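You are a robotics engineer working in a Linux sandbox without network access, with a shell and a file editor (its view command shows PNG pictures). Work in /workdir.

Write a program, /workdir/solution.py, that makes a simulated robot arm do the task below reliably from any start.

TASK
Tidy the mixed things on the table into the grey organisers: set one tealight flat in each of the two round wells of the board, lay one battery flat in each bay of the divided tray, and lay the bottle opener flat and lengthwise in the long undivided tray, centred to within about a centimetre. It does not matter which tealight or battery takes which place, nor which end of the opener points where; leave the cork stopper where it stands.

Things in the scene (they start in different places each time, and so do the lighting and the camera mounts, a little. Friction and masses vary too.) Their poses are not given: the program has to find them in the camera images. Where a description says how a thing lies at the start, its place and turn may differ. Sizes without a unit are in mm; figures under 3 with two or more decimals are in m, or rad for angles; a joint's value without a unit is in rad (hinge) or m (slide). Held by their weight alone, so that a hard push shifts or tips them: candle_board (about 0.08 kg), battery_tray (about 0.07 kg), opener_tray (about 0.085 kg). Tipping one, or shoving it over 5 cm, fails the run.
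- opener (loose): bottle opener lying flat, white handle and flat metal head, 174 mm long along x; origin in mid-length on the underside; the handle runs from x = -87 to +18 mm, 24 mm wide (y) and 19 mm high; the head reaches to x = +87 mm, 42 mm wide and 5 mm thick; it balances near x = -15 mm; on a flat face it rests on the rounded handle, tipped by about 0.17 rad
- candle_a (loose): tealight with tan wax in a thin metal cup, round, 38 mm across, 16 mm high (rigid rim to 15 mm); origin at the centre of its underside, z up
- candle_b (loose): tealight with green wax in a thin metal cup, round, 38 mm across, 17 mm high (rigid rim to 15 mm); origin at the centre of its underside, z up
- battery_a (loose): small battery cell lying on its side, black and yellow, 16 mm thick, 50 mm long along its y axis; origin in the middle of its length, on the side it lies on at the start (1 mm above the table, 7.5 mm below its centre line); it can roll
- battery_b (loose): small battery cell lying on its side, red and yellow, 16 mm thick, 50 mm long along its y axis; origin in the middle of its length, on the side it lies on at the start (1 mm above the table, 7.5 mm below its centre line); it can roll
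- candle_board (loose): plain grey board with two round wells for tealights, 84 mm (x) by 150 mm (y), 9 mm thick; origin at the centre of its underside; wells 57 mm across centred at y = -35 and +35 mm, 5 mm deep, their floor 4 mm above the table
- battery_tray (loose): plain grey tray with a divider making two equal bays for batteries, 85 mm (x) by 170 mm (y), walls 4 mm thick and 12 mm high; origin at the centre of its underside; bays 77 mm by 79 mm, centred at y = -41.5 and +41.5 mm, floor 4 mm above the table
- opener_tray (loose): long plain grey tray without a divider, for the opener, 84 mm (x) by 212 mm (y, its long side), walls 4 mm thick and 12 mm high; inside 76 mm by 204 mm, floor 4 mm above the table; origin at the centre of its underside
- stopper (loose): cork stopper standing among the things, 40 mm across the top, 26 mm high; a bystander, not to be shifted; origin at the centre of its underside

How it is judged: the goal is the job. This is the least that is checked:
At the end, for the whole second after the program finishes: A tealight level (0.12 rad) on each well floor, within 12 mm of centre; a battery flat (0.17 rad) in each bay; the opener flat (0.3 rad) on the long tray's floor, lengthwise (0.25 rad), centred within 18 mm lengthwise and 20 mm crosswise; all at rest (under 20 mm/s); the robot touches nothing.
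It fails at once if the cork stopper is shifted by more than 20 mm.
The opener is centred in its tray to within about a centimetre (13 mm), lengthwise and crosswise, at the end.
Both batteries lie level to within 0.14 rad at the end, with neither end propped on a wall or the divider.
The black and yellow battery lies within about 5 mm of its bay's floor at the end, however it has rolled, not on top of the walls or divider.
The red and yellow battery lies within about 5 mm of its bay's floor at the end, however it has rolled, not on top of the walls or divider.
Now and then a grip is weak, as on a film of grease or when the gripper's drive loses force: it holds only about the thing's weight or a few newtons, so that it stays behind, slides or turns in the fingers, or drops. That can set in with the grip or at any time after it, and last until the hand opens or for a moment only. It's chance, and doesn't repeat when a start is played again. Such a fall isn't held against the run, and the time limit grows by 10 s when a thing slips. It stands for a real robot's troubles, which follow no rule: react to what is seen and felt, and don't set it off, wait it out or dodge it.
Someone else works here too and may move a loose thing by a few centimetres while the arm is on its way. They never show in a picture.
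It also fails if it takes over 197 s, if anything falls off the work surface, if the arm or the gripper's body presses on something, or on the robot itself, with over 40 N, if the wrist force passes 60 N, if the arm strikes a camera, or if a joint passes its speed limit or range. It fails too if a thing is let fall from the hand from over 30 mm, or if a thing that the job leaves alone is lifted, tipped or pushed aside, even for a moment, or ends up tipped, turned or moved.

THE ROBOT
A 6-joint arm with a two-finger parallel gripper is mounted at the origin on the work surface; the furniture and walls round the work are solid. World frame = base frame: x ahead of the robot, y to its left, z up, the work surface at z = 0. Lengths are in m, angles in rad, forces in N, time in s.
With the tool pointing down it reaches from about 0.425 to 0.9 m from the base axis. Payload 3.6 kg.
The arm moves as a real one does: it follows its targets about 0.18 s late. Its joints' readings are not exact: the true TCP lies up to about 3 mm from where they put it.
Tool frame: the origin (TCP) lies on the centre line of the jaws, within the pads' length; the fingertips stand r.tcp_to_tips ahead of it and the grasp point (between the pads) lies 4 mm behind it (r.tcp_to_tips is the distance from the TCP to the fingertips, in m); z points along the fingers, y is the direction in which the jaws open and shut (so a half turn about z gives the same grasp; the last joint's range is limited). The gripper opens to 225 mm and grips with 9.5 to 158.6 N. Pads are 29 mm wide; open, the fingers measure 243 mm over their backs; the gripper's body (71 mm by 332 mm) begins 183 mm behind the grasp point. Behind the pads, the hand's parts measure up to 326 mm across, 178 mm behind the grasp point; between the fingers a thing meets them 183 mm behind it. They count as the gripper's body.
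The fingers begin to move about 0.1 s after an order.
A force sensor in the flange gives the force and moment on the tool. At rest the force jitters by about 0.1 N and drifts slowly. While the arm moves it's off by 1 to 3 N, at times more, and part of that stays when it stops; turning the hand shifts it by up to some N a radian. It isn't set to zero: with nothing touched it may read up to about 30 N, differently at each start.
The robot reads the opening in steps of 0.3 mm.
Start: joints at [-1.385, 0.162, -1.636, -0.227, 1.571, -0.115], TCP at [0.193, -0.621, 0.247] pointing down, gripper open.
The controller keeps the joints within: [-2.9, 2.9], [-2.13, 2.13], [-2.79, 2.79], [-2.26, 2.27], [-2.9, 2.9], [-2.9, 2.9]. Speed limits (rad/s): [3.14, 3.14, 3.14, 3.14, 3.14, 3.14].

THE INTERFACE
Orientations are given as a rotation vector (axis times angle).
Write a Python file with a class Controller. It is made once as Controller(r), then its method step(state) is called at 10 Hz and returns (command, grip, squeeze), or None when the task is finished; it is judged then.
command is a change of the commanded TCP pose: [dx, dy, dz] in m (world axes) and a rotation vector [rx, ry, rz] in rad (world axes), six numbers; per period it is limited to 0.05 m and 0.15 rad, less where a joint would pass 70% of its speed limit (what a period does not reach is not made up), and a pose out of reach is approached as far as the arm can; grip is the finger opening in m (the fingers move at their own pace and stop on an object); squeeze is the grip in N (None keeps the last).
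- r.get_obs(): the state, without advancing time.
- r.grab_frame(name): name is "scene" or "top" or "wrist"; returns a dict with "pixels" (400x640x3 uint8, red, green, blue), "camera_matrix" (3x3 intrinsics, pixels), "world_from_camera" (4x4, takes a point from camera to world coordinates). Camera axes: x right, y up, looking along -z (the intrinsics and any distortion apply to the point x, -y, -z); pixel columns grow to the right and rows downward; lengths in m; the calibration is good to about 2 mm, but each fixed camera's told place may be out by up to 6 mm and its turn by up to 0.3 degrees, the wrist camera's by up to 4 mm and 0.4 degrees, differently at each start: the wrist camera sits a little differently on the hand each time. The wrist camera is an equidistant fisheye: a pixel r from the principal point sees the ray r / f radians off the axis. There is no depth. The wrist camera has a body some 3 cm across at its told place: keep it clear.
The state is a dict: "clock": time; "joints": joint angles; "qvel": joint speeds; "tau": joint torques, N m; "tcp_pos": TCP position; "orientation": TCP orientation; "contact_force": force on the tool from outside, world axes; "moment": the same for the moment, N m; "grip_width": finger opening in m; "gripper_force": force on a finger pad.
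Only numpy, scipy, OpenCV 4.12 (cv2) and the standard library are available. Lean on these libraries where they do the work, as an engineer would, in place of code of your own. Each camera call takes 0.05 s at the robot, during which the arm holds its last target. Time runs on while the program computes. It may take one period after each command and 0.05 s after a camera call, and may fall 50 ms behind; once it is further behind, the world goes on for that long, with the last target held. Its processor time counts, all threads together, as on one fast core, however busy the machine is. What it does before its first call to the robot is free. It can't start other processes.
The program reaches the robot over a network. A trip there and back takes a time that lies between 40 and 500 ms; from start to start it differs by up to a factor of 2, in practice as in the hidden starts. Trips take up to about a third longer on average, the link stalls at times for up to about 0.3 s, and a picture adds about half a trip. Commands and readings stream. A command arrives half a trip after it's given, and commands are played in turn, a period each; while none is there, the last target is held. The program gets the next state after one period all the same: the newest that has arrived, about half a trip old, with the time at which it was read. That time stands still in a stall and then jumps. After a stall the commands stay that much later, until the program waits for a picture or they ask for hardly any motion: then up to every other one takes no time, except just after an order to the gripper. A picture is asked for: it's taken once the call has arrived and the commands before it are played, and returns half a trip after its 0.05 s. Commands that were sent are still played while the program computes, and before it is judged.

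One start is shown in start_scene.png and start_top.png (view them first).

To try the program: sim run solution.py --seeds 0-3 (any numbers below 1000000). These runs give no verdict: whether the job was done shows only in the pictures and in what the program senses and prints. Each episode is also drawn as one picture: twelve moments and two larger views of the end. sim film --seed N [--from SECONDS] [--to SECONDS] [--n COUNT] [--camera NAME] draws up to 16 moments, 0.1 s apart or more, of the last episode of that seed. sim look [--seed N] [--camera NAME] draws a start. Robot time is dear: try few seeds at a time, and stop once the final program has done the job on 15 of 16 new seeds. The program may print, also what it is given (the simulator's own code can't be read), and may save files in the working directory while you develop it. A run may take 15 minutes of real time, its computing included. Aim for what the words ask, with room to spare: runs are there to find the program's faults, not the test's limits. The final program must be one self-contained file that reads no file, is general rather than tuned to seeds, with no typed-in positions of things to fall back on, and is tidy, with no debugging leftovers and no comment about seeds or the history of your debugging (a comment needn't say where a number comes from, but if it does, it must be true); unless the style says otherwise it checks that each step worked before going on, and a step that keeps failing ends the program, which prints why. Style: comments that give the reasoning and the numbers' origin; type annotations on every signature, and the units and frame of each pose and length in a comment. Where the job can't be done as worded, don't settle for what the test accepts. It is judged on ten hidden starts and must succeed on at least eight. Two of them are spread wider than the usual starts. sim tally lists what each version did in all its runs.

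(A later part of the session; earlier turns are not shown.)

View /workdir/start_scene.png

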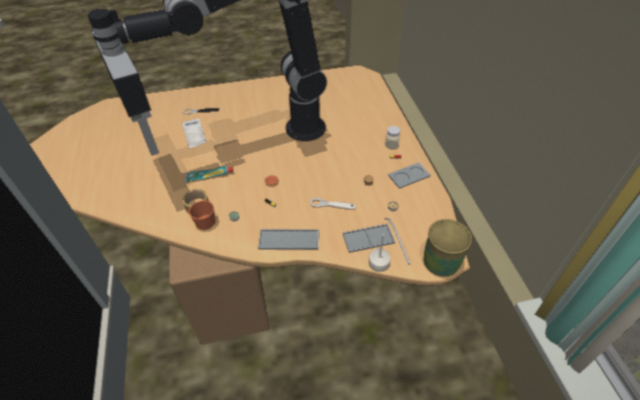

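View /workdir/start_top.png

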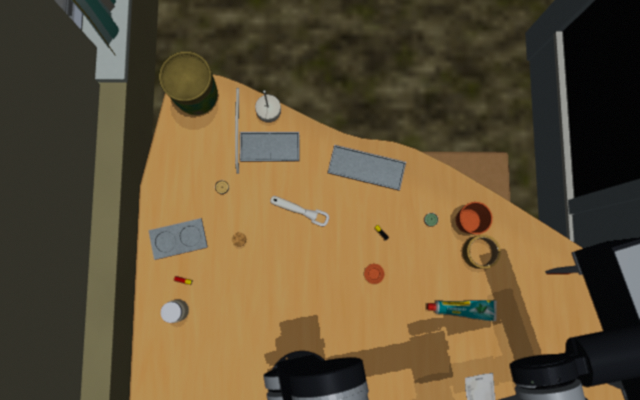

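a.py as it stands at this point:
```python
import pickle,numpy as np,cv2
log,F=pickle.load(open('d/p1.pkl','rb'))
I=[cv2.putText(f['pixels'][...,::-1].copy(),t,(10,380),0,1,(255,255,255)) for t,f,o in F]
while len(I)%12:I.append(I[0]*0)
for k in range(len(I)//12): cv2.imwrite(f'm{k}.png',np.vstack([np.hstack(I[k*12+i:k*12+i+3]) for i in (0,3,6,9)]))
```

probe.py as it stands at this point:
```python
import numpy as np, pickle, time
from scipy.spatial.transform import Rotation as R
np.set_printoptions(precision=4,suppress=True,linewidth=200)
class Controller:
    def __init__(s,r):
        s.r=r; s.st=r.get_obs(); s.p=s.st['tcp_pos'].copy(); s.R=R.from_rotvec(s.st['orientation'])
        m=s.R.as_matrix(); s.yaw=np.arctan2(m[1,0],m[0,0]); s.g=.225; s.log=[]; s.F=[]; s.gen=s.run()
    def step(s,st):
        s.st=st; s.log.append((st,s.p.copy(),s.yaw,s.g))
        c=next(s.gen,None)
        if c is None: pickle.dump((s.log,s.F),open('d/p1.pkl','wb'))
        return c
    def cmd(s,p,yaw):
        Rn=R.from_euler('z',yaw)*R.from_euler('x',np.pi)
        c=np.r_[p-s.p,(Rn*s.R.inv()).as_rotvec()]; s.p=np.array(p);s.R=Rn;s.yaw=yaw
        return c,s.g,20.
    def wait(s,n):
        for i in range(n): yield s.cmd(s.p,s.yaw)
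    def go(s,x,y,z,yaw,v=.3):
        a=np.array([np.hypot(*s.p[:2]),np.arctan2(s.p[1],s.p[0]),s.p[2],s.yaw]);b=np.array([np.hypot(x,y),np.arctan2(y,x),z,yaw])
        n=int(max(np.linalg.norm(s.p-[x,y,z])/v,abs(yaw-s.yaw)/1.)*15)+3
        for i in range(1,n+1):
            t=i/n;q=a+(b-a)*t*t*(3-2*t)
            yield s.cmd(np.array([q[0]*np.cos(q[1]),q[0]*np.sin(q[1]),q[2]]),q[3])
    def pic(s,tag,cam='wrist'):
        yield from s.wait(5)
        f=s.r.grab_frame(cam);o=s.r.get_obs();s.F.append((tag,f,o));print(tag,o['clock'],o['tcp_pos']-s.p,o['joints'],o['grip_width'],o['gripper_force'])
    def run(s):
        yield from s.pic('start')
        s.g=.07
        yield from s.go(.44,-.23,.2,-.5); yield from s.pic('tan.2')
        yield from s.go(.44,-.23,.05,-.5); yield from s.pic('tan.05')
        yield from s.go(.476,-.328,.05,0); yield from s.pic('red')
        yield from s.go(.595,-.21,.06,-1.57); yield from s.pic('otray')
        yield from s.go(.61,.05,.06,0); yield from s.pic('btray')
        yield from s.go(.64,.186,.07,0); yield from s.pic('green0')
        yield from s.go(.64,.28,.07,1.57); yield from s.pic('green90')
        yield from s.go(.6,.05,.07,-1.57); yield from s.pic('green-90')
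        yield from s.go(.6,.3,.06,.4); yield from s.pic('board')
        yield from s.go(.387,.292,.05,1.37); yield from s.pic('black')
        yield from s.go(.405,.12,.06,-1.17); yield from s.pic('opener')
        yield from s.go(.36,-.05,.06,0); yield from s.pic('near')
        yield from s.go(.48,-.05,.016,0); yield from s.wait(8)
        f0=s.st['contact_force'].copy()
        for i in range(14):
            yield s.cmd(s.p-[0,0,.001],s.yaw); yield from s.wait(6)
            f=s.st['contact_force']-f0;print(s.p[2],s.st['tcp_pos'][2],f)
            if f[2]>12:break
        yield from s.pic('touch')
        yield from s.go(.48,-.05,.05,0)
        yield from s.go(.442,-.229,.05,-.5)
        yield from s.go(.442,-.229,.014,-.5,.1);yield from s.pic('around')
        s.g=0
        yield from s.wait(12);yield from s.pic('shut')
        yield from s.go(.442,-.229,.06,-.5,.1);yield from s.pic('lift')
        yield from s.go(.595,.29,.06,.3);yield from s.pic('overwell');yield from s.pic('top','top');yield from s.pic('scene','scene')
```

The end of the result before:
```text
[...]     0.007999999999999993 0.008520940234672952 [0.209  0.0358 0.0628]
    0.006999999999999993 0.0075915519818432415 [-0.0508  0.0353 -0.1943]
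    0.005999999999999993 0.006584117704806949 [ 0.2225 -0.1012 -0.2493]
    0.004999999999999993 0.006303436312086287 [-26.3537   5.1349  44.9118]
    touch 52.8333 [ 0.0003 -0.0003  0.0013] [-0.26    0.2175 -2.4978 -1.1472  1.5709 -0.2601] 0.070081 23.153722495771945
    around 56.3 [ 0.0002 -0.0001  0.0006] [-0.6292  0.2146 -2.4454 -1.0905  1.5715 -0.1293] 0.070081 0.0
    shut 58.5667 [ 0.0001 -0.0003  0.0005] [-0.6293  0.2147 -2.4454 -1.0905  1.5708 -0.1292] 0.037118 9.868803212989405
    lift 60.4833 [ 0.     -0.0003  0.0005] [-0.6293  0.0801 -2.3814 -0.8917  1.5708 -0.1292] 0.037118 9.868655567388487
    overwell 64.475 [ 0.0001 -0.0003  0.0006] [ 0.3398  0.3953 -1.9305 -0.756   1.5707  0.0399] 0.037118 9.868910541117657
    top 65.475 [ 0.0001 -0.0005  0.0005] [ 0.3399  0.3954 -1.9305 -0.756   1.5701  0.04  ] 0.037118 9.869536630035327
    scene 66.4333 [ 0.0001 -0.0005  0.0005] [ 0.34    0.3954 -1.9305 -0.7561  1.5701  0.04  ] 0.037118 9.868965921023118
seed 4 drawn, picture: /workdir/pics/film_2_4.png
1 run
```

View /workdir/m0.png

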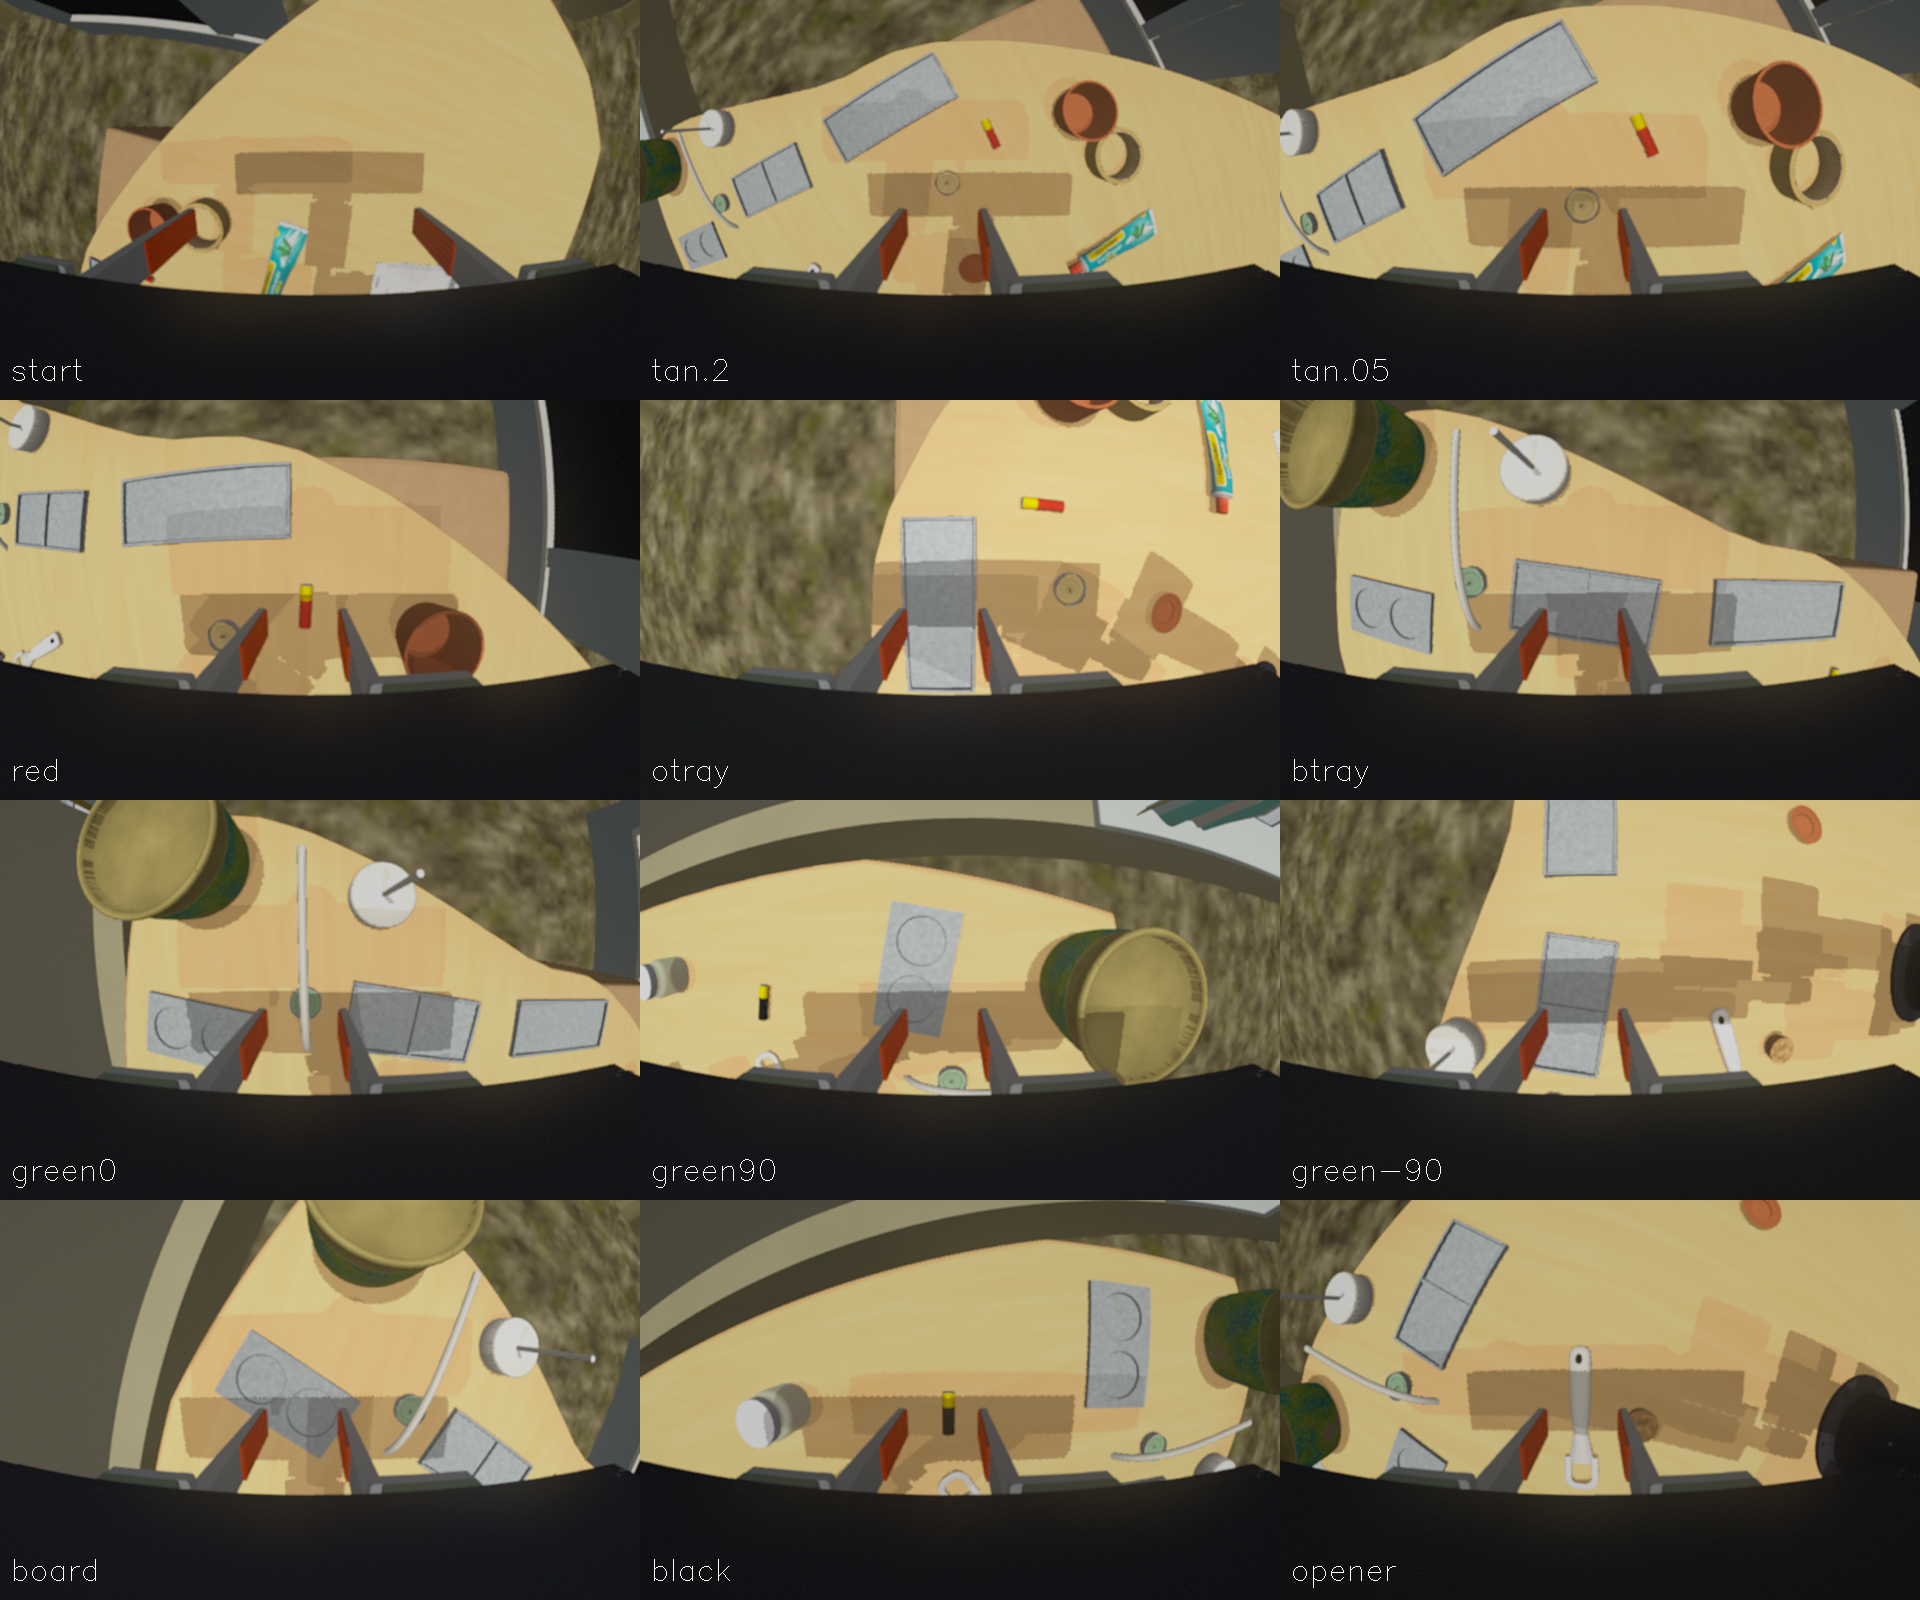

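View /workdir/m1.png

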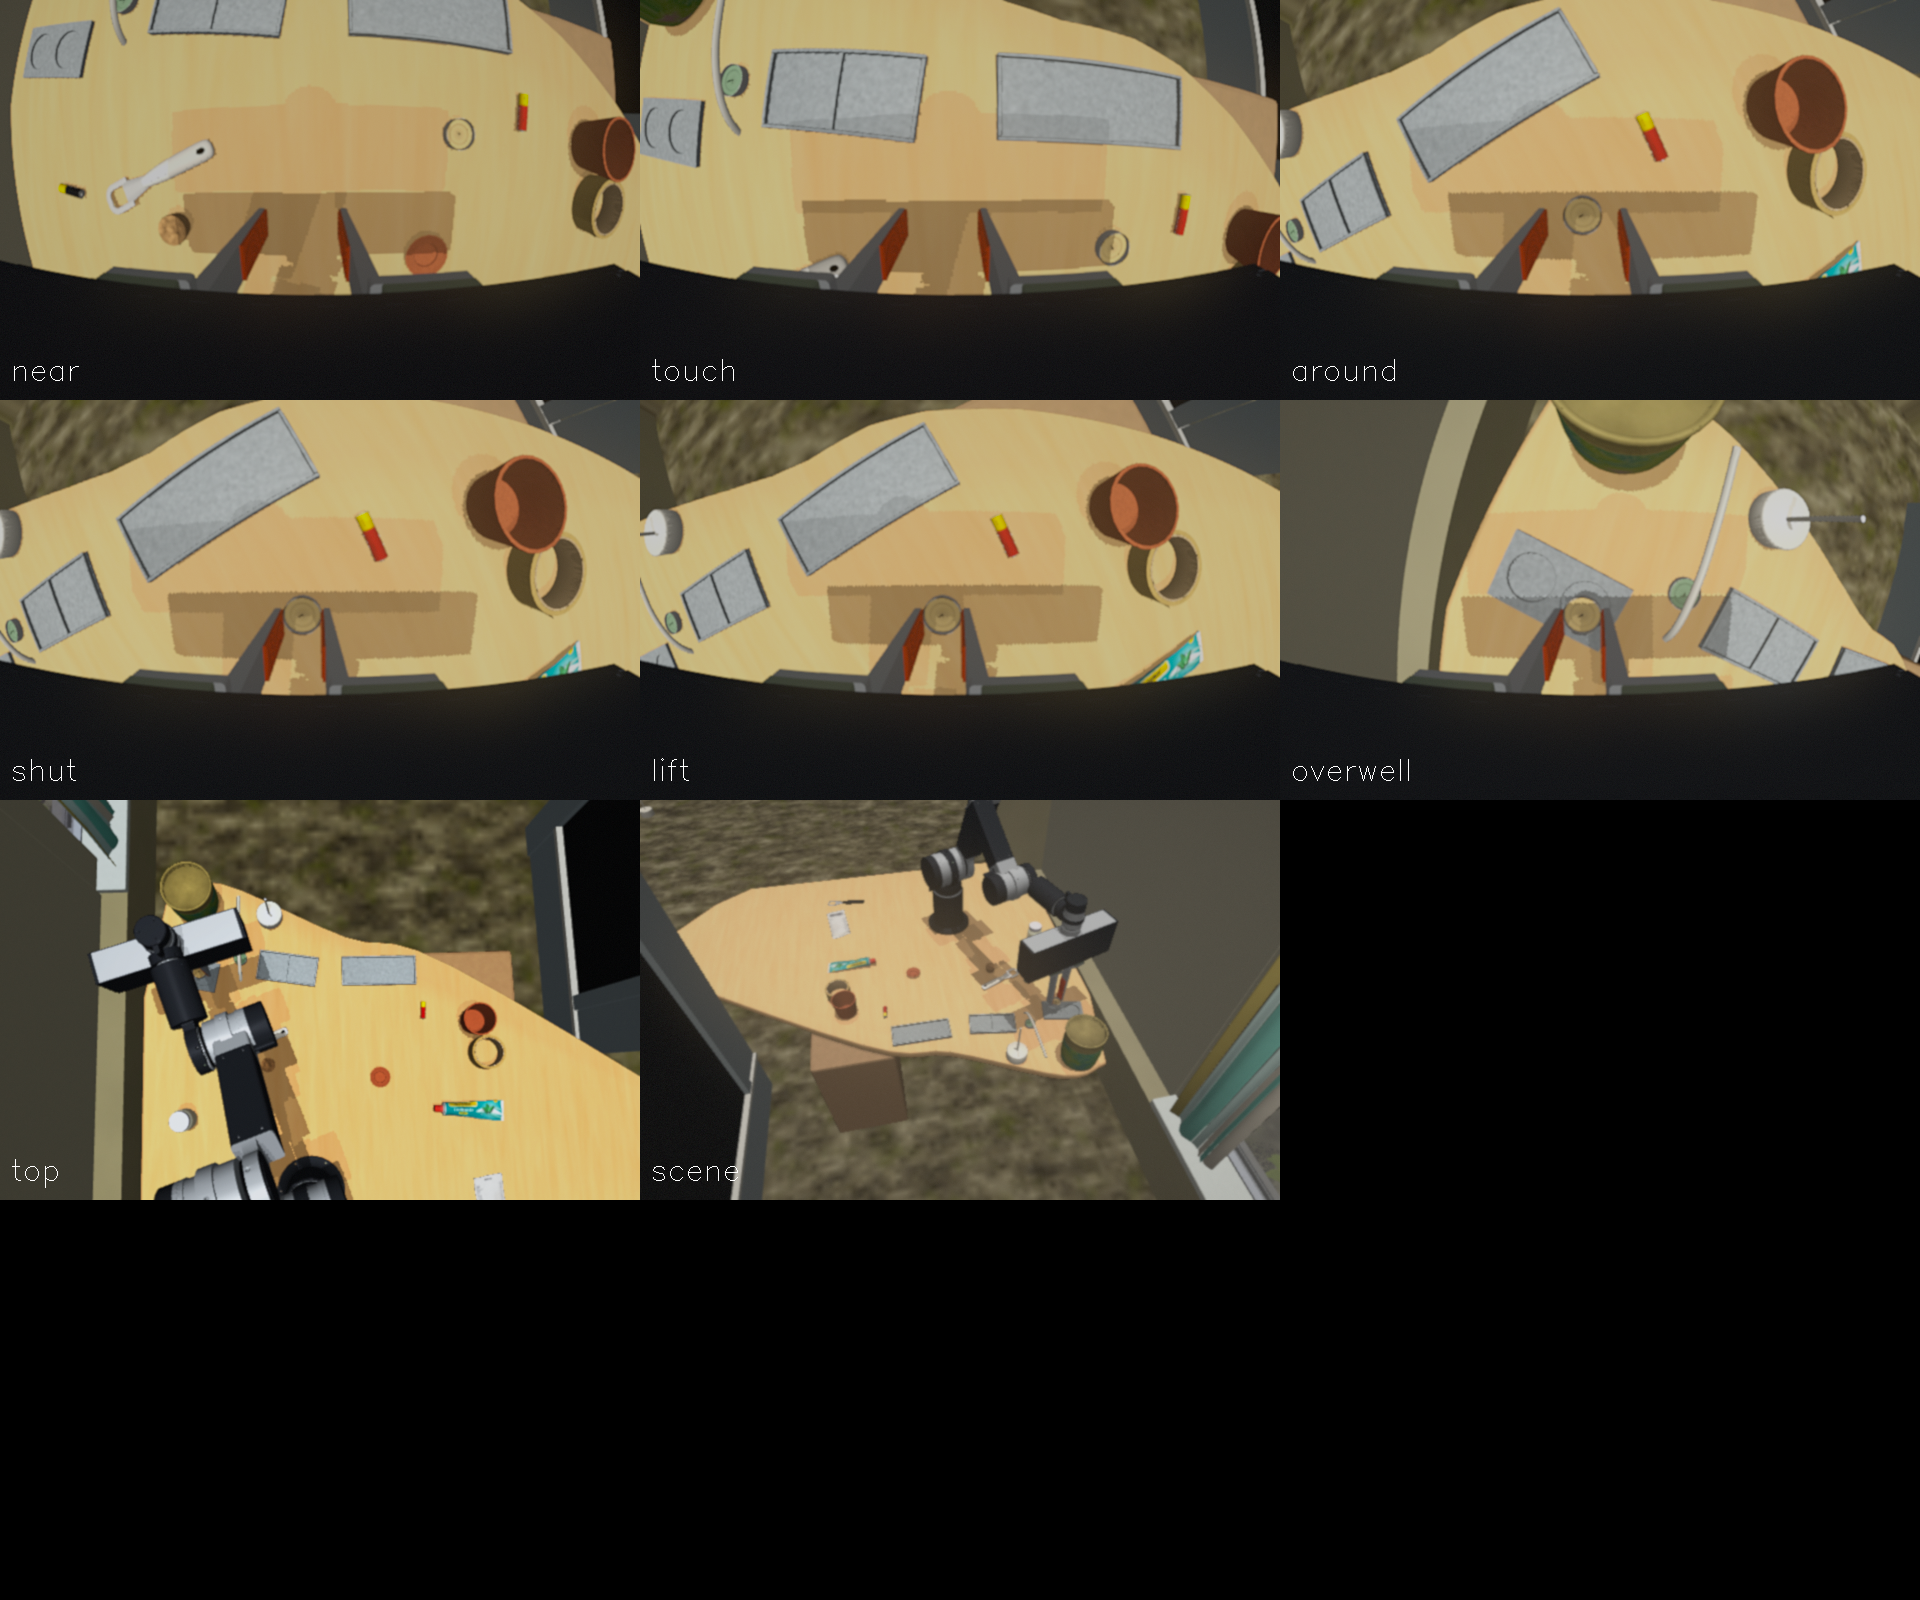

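```bash
cd /workdir; cat > a.py <<'E'
import pickle,numpy as np,cv2
from scipy.spatial.transform import Rotation as R
np.set_printoptions(precision=4,suppress=True,linewidth=200)
log,F=pickle.load(open('d/p1.pkl','rb'))
D={t:(f,o) for t,f,o in F}
for t,f,o in F[:-2:3]:
    T=np.eye(4);T[:3,:3]=R.from_rotvec(o['orientation']).as_matrix();T[:3,3]=o['tcp_pos']
    M=np.linalg.inv(T)@f['world_from_camera'];print(t,M[:3,3],R.from_matrix(M[:3,:3]).as_rotvec())
I=[cv2.resize(D[t][0]['pixels'][140:300,220:380,::-1],None,fx=4,fy=4,interpolation=cv2.INTER_CUBIC) for t in('around','lift','red','black','opener','green0')]
cv2.imwrite('m.png',np.vstack([np.hstack(I[:3]),np.hstack(I[3:])]))
for st,p,y,g in log:
    if 56<st['clock']<60.6 or st['clock']<3.2: print(round(st['clock'],2),p,st['tcp_pos'],g,st['grip_width'],round(st['gripper_force'],1),st['contact_force'])
E
python3 a.py
python3 - <<'E'
s=open('/workdir/probe.py').read()
s=s[:s.index('    def run')].replace('p1.pkl','p2.pkl')+'''    def run(s):
        s.g=.07
        yield from s.go(.5,0,.2,0)
        yield from s.go(.64,.186,.1,0)
        yield from s.go(.64,.186,.014,0,.05);yield from s.pic('around')
        s.g=0
        yield from s.wait(12);yield from s.pic('shut')
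        f0=s.st['contact_force'].copy()
        for i in range(60):
            yield s.cmd(s.p+[0,0,.001],s.yaw)
            if i%4==0: print(s.st['tcp_pos'][2],s.st['contact_force']-f0,s.st['grip_width'])
            if i%15==14: yield from s.pic('up')
'''
open('/workdir/probe2.py','w').write(s)
E
sim run probe2.py --seeds 4
python3 -c "
import pickle,cv2,numpy as np
l,F=pickle.load(open('d/p2.pkl','rb'))
I=[cv2.resize(f['pixels'][140:300,220:380,::-1],None,fx=3,fy=3,interpolation=cv2.INTER_CUBIC) for t,f,o in F]
cv2.imwrite('m0.png',np.vstack([np.hstack(I[:3]),np.hstack(I[3:])]))"
```

View /workdir/m.png

View /workdir/m0.png

```text
start [ 0.0897  0.0181 -0.286 ] [2.1042 2.1033 0.2353]
red [ 0.0898  0.0176 -0.2864] [2.1053 2.1036 0.2335]
green0 [ 0.0898  0.0182 -0.2865] [2.1049 2.1041 0.2336]
board [ 0.0898  0.0181 -0.2866] [2.1048 2.1043 0.2335]
near [ 0.0898  0.0181 -0.2865] [2.1041 2.1048 0.2338]
shut [ 0.0898  0.0181 -0.2865] [2.1049 2.104  0.2337]
0.0 [ 0.1926 -0.6205  0.246 ] [ 0.1926 -0.6205  0.246 ] 0.225 0.224924 0.0 [-15.4775  -1.2733  -4.6939]
0.0 [ 0.1926 -0.6205  0.246 ] [ 0.1926 -0.6205  0.246 ] 0.225 0.224924 0.0 [-15.4775  -1.2733  -4.6939]
0.05 [ 0.1926 -0.6205  0.246 ] [ 0.1926 -0.6205  0.246 ] 0.225 0.224924 0.0 [-15.5079  -1.2844  -4.6614]
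0.18 [ 0.1926 -0.6205  0.246 ] [ 0.1926 -0.6205  0.246 ] 0.225 0.224924 0.0 [-15.2825  -1.3537  -4.2292]
0.26 [ 0.1926 -0.6205  0.246 ] [ 0.1926 -0.6206  0.2461] 0.225 0.224924 0.0 [-15.4169  -1.4469  -4.5531]
0.38 [ 0.1926 -0.6205  0.246 ] [ 0.1925 -0.6206  0.246 ] 0.225 0.224924 0.0 [-15.5416  -1.329   -4.4603]
1.01 [ 0.1945 -0.6192  0.2458] [ 0.1927 -0.6212  0.2464] 0.07 0.224924 0.0 [-15.1919  -0.9639  -4.5066]
1.06 [ 0.2    -0.6155  0.2452] [ 0.1927 -0.6212  0.2465] 0.07 0.224924 0.0 [-15.1352  -1.1137  -4.5285]
1.21 [ 0.2087 -0.6093  0.2443] [ 0.1927 -0.6212  0.2471] 0.07 0.224924 0.0 [-15.0833  -1.3059  -4.5162]
1.27 [ 0.2201 -0.6009  0.2431] [ 0.1927 -0.6212  0.2471] 0.07 0.22437 0.0 [-14.903   -1.2828  -4.219 ]
1.41 [ 0.2338 -0.5903  0.2416] [ 0.1942 -0.6195  0.2465] 0.07 0.210243 0.0 [-15.7028  -2.0531  -4.5502]
1.52 [ 0.2493 -0.5775  0.2398] [ 0.2    -0.6154  0.2458] 0.07 0.195839 0.0 [-15.1125  -1.6744  -5.4689]
1.59 [ 0.266  -0.5627  0.2378] [ 0.2053 -0.6118  0.2452] 0.07 0.18559 0.0 [-16.3983  -2.6133  -4.2883]
1.69 [ 0.2834 -0.5459  0.2356] [ 0.2148 -0.6051  0.2442] 0.07 0.172294 0.0 [-17.0545  -2.866   -4.2056]
1.82 [ 0.3012 -0.5274  0.2333] [ 0.2294 -0.5941  0.2427] 0.07 0.155397 0.0 [-15.1674  -1.5027  -4.4852]
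1.87 [ 0.3188 -0.5073  0.2308] [ 0.2358 -0.589   0.2419] 0.07 0.148472 0.0 [-12.4604   0.0645  -4.9571]
1.93 [ 0.3358 -0.4859  0.2283] [ 0.2433 -0.5829  0.2411] 0.07 0.139608 0.0 [-14.895   -3.5373  -4.0907]
2.08 [ 0.352  -0.4634  0.2257] [ 0.2625 -0.5663  0.2389] 0.07 0.120495 0.0 [-14.5278  -2.0123  -2.9643]
2.17 [ 0.367  -0.4402  0.223 ] [ 0.2788 -0.5509  0.2368] 0.07 0.106922 0.0 [-15.5857  -2.6535  -2.7827]
2.29 [ 0.3807 -0.4166  0.2204] [ 0.2991 -0.5302  0.2343] 0.07 0.091133 0.0 [-14.6912  -1.4115  -4.4098]
2.4 [ 0.3928 -0.3929  0.2177] [ 0.318  -0.5088  0.2317] 0.07 0.076729 0.0 [-13.8818  -2.9282  -6.2373]
2.49 [ 0.4033 -0.3696  0.2152] [ 0.3335 -0.4894  0.2294] 0.07 0.070912 0.0 [-14.751   -3.932   -4.1741]
2.56 [ 0.4123 -0.347   0.2127] [ 0.3445 -0.4747  0.2277] 0.07 0.070358 0.0 [-14.5437  -3.6179  -4.8324]
2.71 [ 0.4197 -0.3255  0.2104] [ 0.3672 -0.4404  0.2238] 0.07 0.070081 0.0 [-13.5031  -3.0282  -5.3395]
2.8 [ 0.4256 -0.3053  0.2082] [ 0.3797 -0.4189  0.2214] 0.07 0.070081 0.0 [-15.5211  -3.3301  -4.6232]
2.89 [ 0.4303 -0.287   0.2062] [ 0.391  -0.3973  0.219 ] 0.07 0.070081 0.0 [-13.6835  -1.2096  -3.1911]
3.01 [ 0.4338 -0.2707  0.2045] [ 0.4033 -0.3703  0.216 ] 0.07 0.070081 0.0 [-13.3336  -1.225   -5.1203]
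3.08 [ 0.4363 -0.2568  0.2029] [ 0.4102 -0.3533  0.2142] 0.07 0.070081 0.0 [-13.5378  -2.3324  -5.7035]
56.3 [ 0.442 -0.229  0.014] [ 0.4422 -0.2291  0.0146] 0 0.070081 0.0 [-12.8245  -2.7032  -4.1119]
56.49 [ 0.442 -0.229  0.014] [ 0.4422 -0.2291  0.0146] 0 0.070081 0.0 [-12.6354  -2.8136  -4.072 ]
56.59 [ 0.442 -0.229  0.014] [ 0.4422 -0.2291  0.0145] 0 0.070081 0.0 [-12.6197  -2.9846  -3.9964]
56.73 [ 0.442 -0.229  0.014] [ 0.4422 -0.2291  0.0145] 0 0.069804 0.0 [-12.506   -2.6931  -4.1092]
56.82 [ 0.442 -0.229  0.014] [ 0.4422 -0.2291  0.0145] 0 0.062602 0.0 [-12.3586  -2.2576  -4.2026]
56.95 [ 0.442 -0.229  0.014] [ 0.442  -0.2293  0.0145] 0 0.045428 0.0 [-12.4802  -2.6812  -4.2036]
57.05 [ 0.442 -0.229  0.014] [ 0.442  -0.2293  0.0145] 0 0.036841 20.0 [-12.6811  -3.0925  -4.3014]
57.11 [ 0.442 -0.229  0.014] [ 0.4421 -0.2293  0.0145] 0 0.036841 20.0 [-12.4283  -3.0174  -4.2181]
57.19 [ 0.442 -0.229  0.014] [ 0.4421 -0.2293  0.0145] 0 0.036841 15.9 [-12.9221  -2.8131  -3.3288]
57.35 [ 0.442 -0.229  0.014] [ 0.4421 -0.2293  0.0146] 0 0.037118 9.9 [-12.7243  -2.7842  -4.1001]
57.42 [ 0.442 -0.229  0.014] [ 0.4421 -0.2293  0.0146] 0 0.037118 9.9 [-12.6776  -2.8336  -3.9791]
57.5 [ 0.442 -0.229  0.014] [ 0.442  -0.2293  0.0145] 0 0.037118 9.9 [-12.4842  -2.922   -3.8204]
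57.63 [ 0.442 -0.229  0.014] [ 0.4421 -0.2293  0.0146] 0 0.037118 9.9 [-12.7193  -2.8719  -3.8774]
57.73 [ 0.442 -0.229  0.014] [ 0.4421 -0.2293  0.0145] 0 0.037118 9.9 [-12.7512  -2.574   -3.8655]
57.85 [ 0.442 -0.229  0.014] [ 0.4421 -0.2293  0.0145] 0 0.037118 9.9 [-12.5066  -2.756   -3.7708]
57.95 [ 0.442 -0.229  0.014] [ 0.4421 -0.2293  0.0145] 0 0.037118 9.9 [-12.5354  -2.6747  -3.8576]
58.05 [ 0.442 -0.229  0.014] [ 0.442  -0.2293  0.0145] 0 0.037118 9.9 [-12.5431  -2.8055  -3.8696]
58.66 [ 0.442  -0.229   0.0156] [ 0.4421 -0.2293  0.0145] 0 0.037118 9.9 [-12.5504  -2.9734  -3.7914]
58.73 [ 0.442  -0.229   0.0198] [ 0.4421 -0.2293  0.0145] 0 0.037118 9.9 [-12.6332  -2.9073  -3.8994]
58.85 [ 0.442  -0.229   0.0259] [ 0.442  -0.2293  0.0145] 0 0.037118 9.9 [-12.6349  -2.7592  -3.877 ]
58.97 [ 0.442  -0.229   0.0332] [ 0.442  -0.2293  0.0145] 0 0.037118 9.9 [-12.5186  -3.101   -3.6519]
59.01 [ 0.442  -0.229   0.0408] [ 0.4421 -0.2293  0.0145] 0 0.037118 9.9 [-12.5896  -2.8846  -3.783 ]
59.15 [ 0.442  -0.229   0.0481] [ 0.4396 -0.2275  0.0149] 0 0.037118 9.9 [-12.1552  -2.7994  -5.2209]
59.19 [ 0.442  -0.229   0.0542] [ 0.4385 -0.2268  0.0156] 0 0.037118 9.9 [-14.0491  -1.8307  -7.088 ]
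59.28 [ 0.442  -0.229   0.0584] [ 0.4388 -0.2269  0.0206] 0 0.037118 9.9 [-13.76    -2.3802  -6.0772]
59.4 [ 0.442 -0.229  0.06 ] [ 0.4404 -0.2281  0.0298] 0 0.037118 9.9 [-14.2482  -2.1843  -5.8394]
59.56 [ 0.442 -0.229  0.06 ] [ 0.4416 -0.229   0.0421] 0 0.037118 9.9 [-12.2058  -2.7549  -5.6269]
59.61 [ 0.442 -0.229  0.06 ] [ 0.4417 -0.2291  0.0457] 0 0.037118 9.9 [-12.182   -2.7021  -4.2617]
59.68 [ 0.442 -0.229  0.06 ] [ 0.442  -0.2292  0.0506] 0 0.037118 9.9 [-11.6636  -2.7037  -4.288 ]
59.84 [ 0.442 -0.229  0.06 ] [ 0.4421 -0.2294  0.0578] 0 0.037118 9.9 [-12.9965  -3.3329  -4.2611]
59.94 [ 0.442 -0.229  0.06 ] [ 0.4421 -0.2293  0.0596] 0 0.037118 9.9 [-12.5611  -3.0498  -4.2894]
60.59 [ 0.4432 -0.2279  0.06  ] [ 0.442  -0.2293  0.0605] 0 0.037118 9.9 [-12.9642  -2.8583  -4.9395]
seed 4: ran (22.59 s)
  peaks (forces smoothed over 0.04 s; joint_speed as a share of its limit): {'wrist_N': 7.42, 'joint_speed': 0.16}
  printed:
    around 8.9 [ 0.0001 -0.0004  0.0006] [ 0.1701  0.4873 -1.9621 -0.8796  1.5701  0.1701] 0.070081 0.0
    shut 11.0417 [ 0.0001 -0.0004  0.0006] [ 0.1701  0.4873 -1.9621 -0.8797  1.5701  0.1701] 0.036564 19.99948296449709
    0.014509899876574181 [-0.2306  0.0843 -0.03  ] 0.036564
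    0.014538913116091484 [-0.2659  0.0818  0.0689] 0.036564
    0.014570752619520878 [-0.0271 -0.0412 -0.0582] 0.036564
    0.02064589769752661 [-0.6159 -0.1755 -1.105 ] 0.036564
    up 13.55 [ 0.0001 -0.0005  0.0005] [ 0.1701  0.4588 -1.9488 -0.8378  1.5701  0.1701] 0.036564 19.999816384481193
    0.029499600233732666 [-0.3977  0.1185 -0.8914] 0.036564
    0.03130827221484703 [-0.0576  0.1151 -0.82  ] 0.036564
    0.035185835505386905 [-0.1664  0.2282 -0.5584] 0.036564
    0.03860177639891293 [ 0.0581 -0.4441 -1.1252] 0.036564
    up 16.15 [ 0.     -0.0002  0.0005] [ 0.1701  0.4315 -1.9339 -0.7956  1.5708  0.1701] 0.036564 19.999925299974564
    0.04449762191086136 [-0.3364  0.0284 -0.767 ] 0.036564
    0.0470683554950601 [-0.3447  0.1178 -0.8882] 0.036564
    0.051101526864695504 [-0.5237 -0.1091 -0.661 ] 0.036564
    0.05500423406153876 [ 0.2298  0.2701 -0.9738] 0.036564
    up 18.7083 [ 0.     -0.0002  0.0005] [ 0.1701  0.4055 -1.9176 -0.7532  1.5708  0.1701] 0.036564 20.000249623417332
    0.05948473473582892 [ 1.4165  0.0599 -1.0398] 0.036564
    0.0631367190183341 [-0.5034  0.0298 -0.8873] 0.036564
    0.0668136413649429 [-0.135  -0.1737 -0.7091] 0.036564
    up 21.1667 [ 0.0001 -0.0004  0.0005] [ 0.1701  0.3808 -1.8996 -0.7106  1.5702  0.1701] 0.036564 20.00049537291872
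seed 4 drawn, picture: /workdir/pics/film_3_4.png
1 run
```

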